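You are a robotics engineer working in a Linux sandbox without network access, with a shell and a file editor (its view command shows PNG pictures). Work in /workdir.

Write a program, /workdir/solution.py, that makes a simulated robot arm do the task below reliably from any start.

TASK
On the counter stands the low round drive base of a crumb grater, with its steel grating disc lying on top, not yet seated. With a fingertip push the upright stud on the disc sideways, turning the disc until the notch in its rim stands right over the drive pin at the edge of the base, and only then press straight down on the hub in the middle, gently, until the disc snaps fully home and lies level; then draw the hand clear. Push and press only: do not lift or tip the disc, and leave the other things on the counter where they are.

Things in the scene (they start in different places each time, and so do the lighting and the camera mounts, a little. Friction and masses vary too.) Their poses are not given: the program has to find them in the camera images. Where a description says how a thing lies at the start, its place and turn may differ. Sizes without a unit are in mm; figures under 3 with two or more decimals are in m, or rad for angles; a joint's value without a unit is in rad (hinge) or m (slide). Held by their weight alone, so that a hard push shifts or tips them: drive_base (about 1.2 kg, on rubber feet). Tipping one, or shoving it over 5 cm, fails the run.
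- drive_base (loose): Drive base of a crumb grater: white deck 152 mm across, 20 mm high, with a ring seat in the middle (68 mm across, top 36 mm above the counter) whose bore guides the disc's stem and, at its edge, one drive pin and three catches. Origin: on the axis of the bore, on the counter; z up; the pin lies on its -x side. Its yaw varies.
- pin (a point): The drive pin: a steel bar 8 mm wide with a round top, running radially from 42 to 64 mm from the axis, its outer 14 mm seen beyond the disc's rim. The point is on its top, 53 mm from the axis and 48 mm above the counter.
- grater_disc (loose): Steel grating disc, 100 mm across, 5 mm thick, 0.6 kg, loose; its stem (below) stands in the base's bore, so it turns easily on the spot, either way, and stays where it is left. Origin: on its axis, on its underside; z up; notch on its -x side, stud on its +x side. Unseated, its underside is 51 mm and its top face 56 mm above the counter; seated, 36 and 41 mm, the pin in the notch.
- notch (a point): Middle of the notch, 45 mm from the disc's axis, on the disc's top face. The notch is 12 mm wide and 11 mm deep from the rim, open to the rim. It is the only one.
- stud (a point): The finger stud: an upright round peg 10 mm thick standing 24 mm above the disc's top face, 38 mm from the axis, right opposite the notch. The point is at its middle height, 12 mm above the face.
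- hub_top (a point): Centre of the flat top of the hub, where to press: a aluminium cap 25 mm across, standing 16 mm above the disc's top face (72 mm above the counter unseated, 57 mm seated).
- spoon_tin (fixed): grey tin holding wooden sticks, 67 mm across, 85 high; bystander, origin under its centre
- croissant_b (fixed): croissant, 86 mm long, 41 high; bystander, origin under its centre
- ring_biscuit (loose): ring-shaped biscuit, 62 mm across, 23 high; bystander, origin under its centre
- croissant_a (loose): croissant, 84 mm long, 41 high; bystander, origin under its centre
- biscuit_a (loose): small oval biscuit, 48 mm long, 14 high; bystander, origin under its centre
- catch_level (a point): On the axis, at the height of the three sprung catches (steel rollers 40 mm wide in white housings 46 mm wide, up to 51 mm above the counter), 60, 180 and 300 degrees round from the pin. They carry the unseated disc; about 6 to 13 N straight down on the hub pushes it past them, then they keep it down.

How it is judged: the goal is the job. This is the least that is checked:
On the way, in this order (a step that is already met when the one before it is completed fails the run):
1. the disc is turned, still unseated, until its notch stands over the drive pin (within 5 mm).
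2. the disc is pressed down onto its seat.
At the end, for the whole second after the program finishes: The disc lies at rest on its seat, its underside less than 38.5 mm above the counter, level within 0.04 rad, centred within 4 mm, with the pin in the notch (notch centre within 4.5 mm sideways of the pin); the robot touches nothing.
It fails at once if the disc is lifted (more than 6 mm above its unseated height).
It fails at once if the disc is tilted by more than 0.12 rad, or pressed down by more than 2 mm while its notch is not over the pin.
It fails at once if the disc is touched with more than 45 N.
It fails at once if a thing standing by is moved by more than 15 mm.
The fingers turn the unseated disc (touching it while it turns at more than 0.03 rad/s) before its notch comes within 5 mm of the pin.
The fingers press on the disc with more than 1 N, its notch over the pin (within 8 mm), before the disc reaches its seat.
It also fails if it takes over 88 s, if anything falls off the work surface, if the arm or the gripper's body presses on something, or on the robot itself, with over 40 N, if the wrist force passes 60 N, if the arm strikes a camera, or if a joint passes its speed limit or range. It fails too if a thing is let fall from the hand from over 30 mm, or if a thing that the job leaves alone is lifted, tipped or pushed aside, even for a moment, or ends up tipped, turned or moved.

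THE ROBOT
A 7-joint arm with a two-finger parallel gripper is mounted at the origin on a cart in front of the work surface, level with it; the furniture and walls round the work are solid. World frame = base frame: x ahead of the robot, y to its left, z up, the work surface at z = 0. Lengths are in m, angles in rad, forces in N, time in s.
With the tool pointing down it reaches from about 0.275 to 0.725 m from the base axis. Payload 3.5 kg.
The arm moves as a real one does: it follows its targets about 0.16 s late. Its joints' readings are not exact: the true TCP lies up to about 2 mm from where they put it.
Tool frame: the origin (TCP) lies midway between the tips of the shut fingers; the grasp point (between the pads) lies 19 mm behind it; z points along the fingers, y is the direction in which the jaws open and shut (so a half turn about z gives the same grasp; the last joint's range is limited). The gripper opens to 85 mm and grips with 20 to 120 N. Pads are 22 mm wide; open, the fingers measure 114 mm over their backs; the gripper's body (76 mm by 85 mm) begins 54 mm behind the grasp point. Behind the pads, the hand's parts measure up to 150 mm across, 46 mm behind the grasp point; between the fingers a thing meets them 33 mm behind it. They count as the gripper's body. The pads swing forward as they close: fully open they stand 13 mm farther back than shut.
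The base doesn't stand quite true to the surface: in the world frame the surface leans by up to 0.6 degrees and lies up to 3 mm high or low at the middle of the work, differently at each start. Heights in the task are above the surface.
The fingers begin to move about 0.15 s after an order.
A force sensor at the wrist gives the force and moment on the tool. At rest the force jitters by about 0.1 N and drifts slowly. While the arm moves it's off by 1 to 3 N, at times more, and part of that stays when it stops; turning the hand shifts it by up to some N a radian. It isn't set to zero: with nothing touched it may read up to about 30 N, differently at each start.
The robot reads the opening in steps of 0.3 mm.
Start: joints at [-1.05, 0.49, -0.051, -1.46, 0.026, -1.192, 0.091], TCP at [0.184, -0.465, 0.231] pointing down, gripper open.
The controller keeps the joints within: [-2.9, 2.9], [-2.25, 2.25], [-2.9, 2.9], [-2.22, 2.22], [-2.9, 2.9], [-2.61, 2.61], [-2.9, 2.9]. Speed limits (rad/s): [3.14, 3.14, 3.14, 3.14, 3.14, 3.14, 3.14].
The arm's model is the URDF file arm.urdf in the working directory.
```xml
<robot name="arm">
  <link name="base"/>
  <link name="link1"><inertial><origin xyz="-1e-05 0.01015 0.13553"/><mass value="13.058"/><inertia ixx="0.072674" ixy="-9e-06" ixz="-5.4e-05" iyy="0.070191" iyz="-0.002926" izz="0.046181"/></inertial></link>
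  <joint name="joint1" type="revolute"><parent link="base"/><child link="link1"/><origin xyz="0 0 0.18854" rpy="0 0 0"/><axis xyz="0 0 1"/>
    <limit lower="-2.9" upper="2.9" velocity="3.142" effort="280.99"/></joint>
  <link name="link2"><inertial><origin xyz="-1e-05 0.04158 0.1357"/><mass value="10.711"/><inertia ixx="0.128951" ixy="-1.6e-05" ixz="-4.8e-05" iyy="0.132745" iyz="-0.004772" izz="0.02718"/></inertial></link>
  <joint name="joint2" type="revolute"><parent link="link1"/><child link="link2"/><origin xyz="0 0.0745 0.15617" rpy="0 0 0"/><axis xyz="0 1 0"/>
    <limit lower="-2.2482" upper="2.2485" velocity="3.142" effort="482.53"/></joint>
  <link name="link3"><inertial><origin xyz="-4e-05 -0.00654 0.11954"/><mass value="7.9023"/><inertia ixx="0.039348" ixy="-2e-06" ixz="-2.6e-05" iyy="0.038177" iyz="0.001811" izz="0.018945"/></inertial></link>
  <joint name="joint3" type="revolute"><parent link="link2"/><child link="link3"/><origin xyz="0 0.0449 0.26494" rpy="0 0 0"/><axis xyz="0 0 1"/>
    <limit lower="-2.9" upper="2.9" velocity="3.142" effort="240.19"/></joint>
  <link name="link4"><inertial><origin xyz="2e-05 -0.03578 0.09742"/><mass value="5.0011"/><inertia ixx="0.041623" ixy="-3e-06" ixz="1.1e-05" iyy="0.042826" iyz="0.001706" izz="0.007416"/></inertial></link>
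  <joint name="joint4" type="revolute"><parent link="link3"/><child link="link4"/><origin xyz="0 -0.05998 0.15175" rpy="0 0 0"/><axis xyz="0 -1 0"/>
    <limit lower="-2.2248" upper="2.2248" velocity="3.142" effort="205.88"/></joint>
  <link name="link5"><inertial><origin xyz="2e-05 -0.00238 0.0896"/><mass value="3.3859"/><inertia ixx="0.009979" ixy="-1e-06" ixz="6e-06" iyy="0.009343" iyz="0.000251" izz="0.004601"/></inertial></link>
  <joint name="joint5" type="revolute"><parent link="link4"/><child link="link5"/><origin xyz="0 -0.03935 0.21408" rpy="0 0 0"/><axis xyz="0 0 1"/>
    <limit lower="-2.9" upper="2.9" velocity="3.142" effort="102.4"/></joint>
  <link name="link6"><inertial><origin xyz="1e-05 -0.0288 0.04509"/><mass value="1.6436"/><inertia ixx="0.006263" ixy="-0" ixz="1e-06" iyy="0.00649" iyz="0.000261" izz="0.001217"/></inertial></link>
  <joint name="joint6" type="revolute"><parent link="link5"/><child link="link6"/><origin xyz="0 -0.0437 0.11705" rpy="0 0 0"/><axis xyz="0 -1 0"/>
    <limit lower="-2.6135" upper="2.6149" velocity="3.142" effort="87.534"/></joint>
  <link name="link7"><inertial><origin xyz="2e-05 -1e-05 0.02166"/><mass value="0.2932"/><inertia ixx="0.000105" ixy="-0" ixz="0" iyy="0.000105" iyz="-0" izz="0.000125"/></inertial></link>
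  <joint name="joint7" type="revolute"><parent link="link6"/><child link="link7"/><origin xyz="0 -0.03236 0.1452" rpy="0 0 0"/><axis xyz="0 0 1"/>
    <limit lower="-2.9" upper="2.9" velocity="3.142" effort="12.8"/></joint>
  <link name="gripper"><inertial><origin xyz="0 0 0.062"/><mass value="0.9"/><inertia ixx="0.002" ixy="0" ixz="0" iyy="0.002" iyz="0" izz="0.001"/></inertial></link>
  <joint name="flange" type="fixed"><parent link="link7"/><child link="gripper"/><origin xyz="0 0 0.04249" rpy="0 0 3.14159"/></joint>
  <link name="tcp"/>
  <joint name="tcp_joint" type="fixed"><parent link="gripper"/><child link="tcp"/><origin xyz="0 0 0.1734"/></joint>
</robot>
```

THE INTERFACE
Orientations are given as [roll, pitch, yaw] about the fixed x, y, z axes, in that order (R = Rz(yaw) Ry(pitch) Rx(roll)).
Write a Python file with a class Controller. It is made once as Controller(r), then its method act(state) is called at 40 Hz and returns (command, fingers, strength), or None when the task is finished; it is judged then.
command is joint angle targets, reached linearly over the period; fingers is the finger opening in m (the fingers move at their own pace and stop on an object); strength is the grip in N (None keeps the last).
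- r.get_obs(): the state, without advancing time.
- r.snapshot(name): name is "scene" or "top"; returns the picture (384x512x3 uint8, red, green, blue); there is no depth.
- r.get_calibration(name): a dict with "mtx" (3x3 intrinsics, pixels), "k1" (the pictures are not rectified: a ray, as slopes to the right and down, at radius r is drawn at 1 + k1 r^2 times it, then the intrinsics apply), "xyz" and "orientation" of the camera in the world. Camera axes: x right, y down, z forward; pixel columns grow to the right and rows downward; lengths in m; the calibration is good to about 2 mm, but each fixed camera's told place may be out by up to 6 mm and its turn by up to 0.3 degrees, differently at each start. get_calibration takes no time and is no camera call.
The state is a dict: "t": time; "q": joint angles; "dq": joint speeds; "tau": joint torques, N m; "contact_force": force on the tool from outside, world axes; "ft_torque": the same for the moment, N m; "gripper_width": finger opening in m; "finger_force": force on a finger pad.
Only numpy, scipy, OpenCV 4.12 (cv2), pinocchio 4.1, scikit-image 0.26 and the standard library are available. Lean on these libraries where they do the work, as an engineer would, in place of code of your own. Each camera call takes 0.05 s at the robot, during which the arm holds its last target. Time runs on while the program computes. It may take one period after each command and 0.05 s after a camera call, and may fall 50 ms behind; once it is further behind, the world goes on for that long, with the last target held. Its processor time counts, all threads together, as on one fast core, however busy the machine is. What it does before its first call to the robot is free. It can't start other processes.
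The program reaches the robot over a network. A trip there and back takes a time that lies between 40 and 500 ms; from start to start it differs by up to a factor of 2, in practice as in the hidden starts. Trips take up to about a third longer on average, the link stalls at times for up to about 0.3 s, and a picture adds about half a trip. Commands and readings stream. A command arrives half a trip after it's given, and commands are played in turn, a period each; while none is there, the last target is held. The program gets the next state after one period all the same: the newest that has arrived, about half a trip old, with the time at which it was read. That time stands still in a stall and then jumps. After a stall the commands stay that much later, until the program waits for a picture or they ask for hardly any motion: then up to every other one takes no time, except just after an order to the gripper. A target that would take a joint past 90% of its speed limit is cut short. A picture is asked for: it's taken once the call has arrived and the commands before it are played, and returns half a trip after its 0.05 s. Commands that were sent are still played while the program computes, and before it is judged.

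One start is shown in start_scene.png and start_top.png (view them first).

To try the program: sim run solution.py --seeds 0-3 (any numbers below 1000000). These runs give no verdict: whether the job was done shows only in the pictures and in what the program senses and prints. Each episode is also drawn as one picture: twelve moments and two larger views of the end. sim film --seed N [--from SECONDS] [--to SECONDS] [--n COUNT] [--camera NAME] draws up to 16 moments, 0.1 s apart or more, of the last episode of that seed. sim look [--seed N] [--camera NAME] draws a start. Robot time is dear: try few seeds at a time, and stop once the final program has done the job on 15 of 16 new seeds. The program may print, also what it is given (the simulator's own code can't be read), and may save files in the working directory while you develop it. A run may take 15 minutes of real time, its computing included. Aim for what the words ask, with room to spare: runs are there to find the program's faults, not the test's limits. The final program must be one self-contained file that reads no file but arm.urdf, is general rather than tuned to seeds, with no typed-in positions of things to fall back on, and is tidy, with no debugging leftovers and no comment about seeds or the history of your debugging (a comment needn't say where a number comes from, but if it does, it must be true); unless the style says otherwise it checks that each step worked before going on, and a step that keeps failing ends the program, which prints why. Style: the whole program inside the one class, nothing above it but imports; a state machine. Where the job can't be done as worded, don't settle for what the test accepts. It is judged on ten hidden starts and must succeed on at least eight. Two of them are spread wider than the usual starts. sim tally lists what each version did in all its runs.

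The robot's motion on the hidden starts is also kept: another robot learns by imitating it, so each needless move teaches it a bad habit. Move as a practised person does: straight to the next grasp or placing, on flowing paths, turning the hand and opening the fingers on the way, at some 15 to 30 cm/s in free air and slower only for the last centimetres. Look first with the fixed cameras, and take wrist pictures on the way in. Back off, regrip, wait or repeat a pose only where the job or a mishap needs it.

View /workdir/start_scene.png

View /workdir/start_top.png

```bash
cd /workdir; ls -la; sim --help; sim run --help; sim look --help; sim film --help; nproc; python3 -c "import cv2, pinocchio, matplotlib; print('ok')"
```

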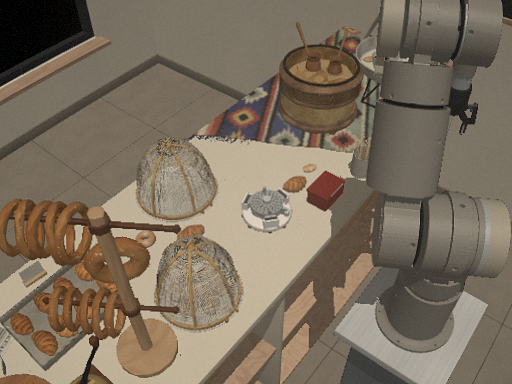

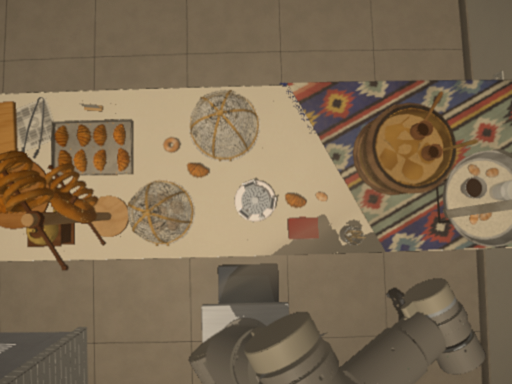

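```text
total 584
drwxr-xr-x  3 agent agent   4096 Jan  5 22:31 .
drwxr-xr-x 23 root  root    4096 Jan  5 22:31 ..
-rw-r--r--  1 agent agent   3506 Jan  1  1970 arm.urdf
drwxr-xr-x  2 agent agent   4096 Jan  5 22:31 pics
-rw-r--r--  1 agent agent 343870 Jan  1  1970 start_scene.png
-rw-r--r--  1 agent agent 235471 Jan  1  1970 start_top.png
usage: sim [-h] {run,look,film,tally} ...

positional arguments:
  {run,look,film,tally}

options:
  -h, --help            show this help message and exit
usage: sim run [-h] [--seeds SEEDS] [--film] program

positional arguments:
  program

options:
  -h, --help     show this help message and exit
  --seeds SEEDS
  --film
usage: sim look [-h] [--seed SEED] [--camera CAMERA]

options:
  -h, --help       show this help message and exit
  --seed SEED
  --camera CAMERA
usage: sim film [-h] [--seed SEED] [--from START] [--to STOP] [--n N]
                [--camera CAMERA]

options:
  -h, --help       show this help message and exit
  --seed SEED
  --from START
  --to STOP
  --n N
  --camera CAMERA
4
Traceback (most recent call last):
  File "<string>", line 1, in <module>
    import cv2, pinocchio, matplotlib; print('ok')
    ^^^^^^^^^^^^^^^^^^^^^^^^^^^^^^^^^
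ModuleNotFoundError: No module named 'matplotlib'
```

```bash
cd /workdir; python3 -c "
import cv2,numpy as np
a=cv2.imread('start_scene.png')[175:245,232:302];b=cv2.imread('start_top.png')[165:235,221:291]
cv2.imwrite('z.png',np.hstack([cv2.resize(x,None,fx=11,fy=11,interpolation=cv2.INTER_CUBIC) for x in (a,b)]))"; sim look --seed 1; ls pics; sim tally
```

View /workdir/z.png

```text
picture: /workdir/pics/look_1.png
look_1.png
no runs yet
```

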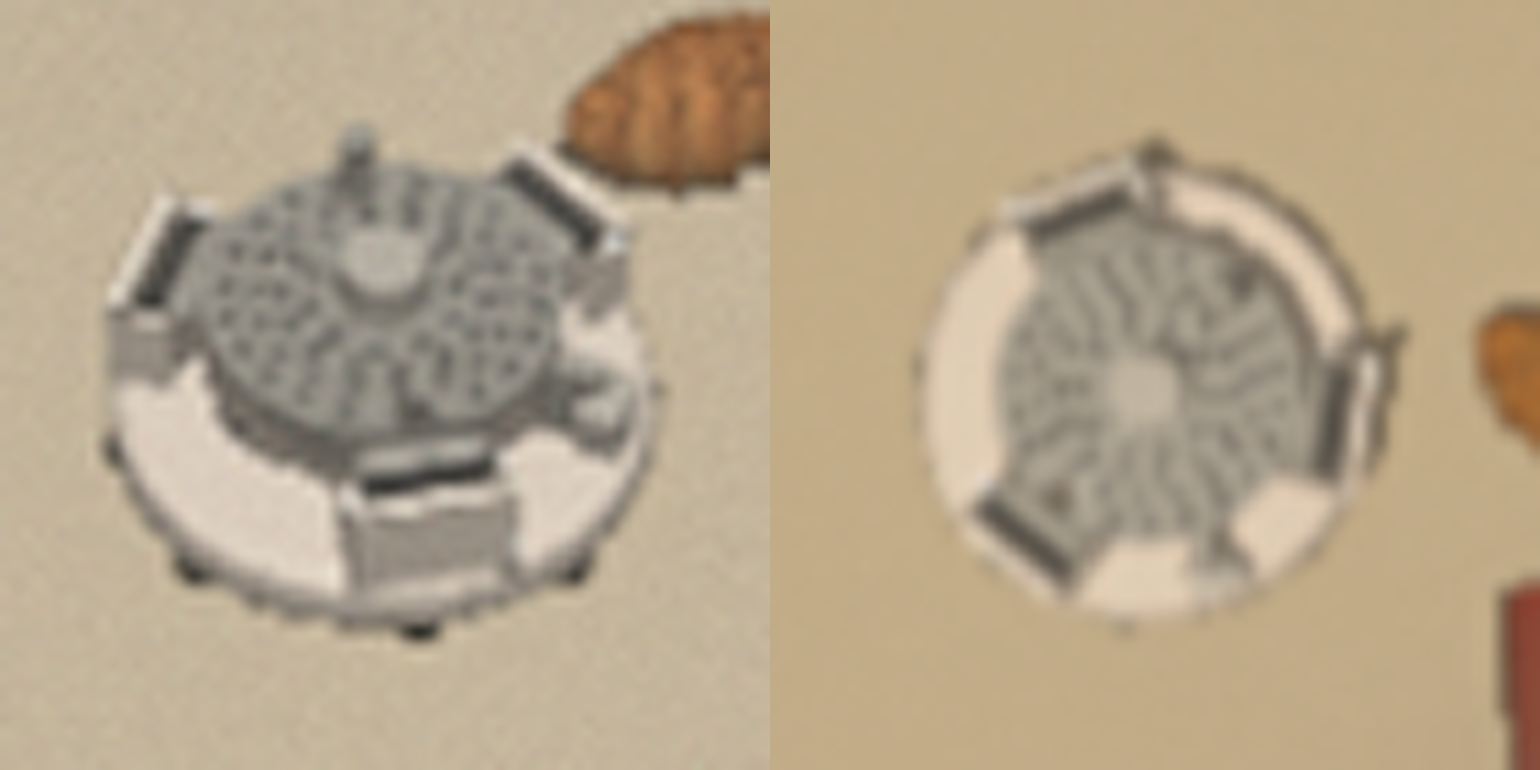

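View /workdir/pics/look_1.png

```bash
cd /workdir; time sim look --seed 2 --camera scene;  sim look --seed 2 --camera top; sim look --seed 2 --camera xx; python3 -c "
import cv2,glob
for f in glob.glob('pics/*'): print(f,cv2.imread(f).shape)"
```

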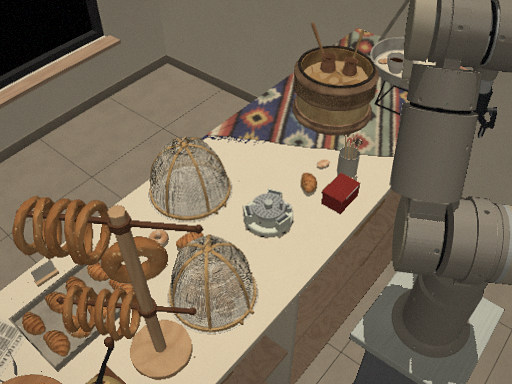

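```text
picture: /workdir/pics/look_2.png
picture: /workdir/pics/look_3.png
pics/look_3.png (384, 512, 3)
pics/look_1.png (384, 512, 3)
pics/look_2.png (384, 512, 3)

real	0m2.832s
user	0m0.019s
sys	0m0.005s
refused: cameras: scene, top
```

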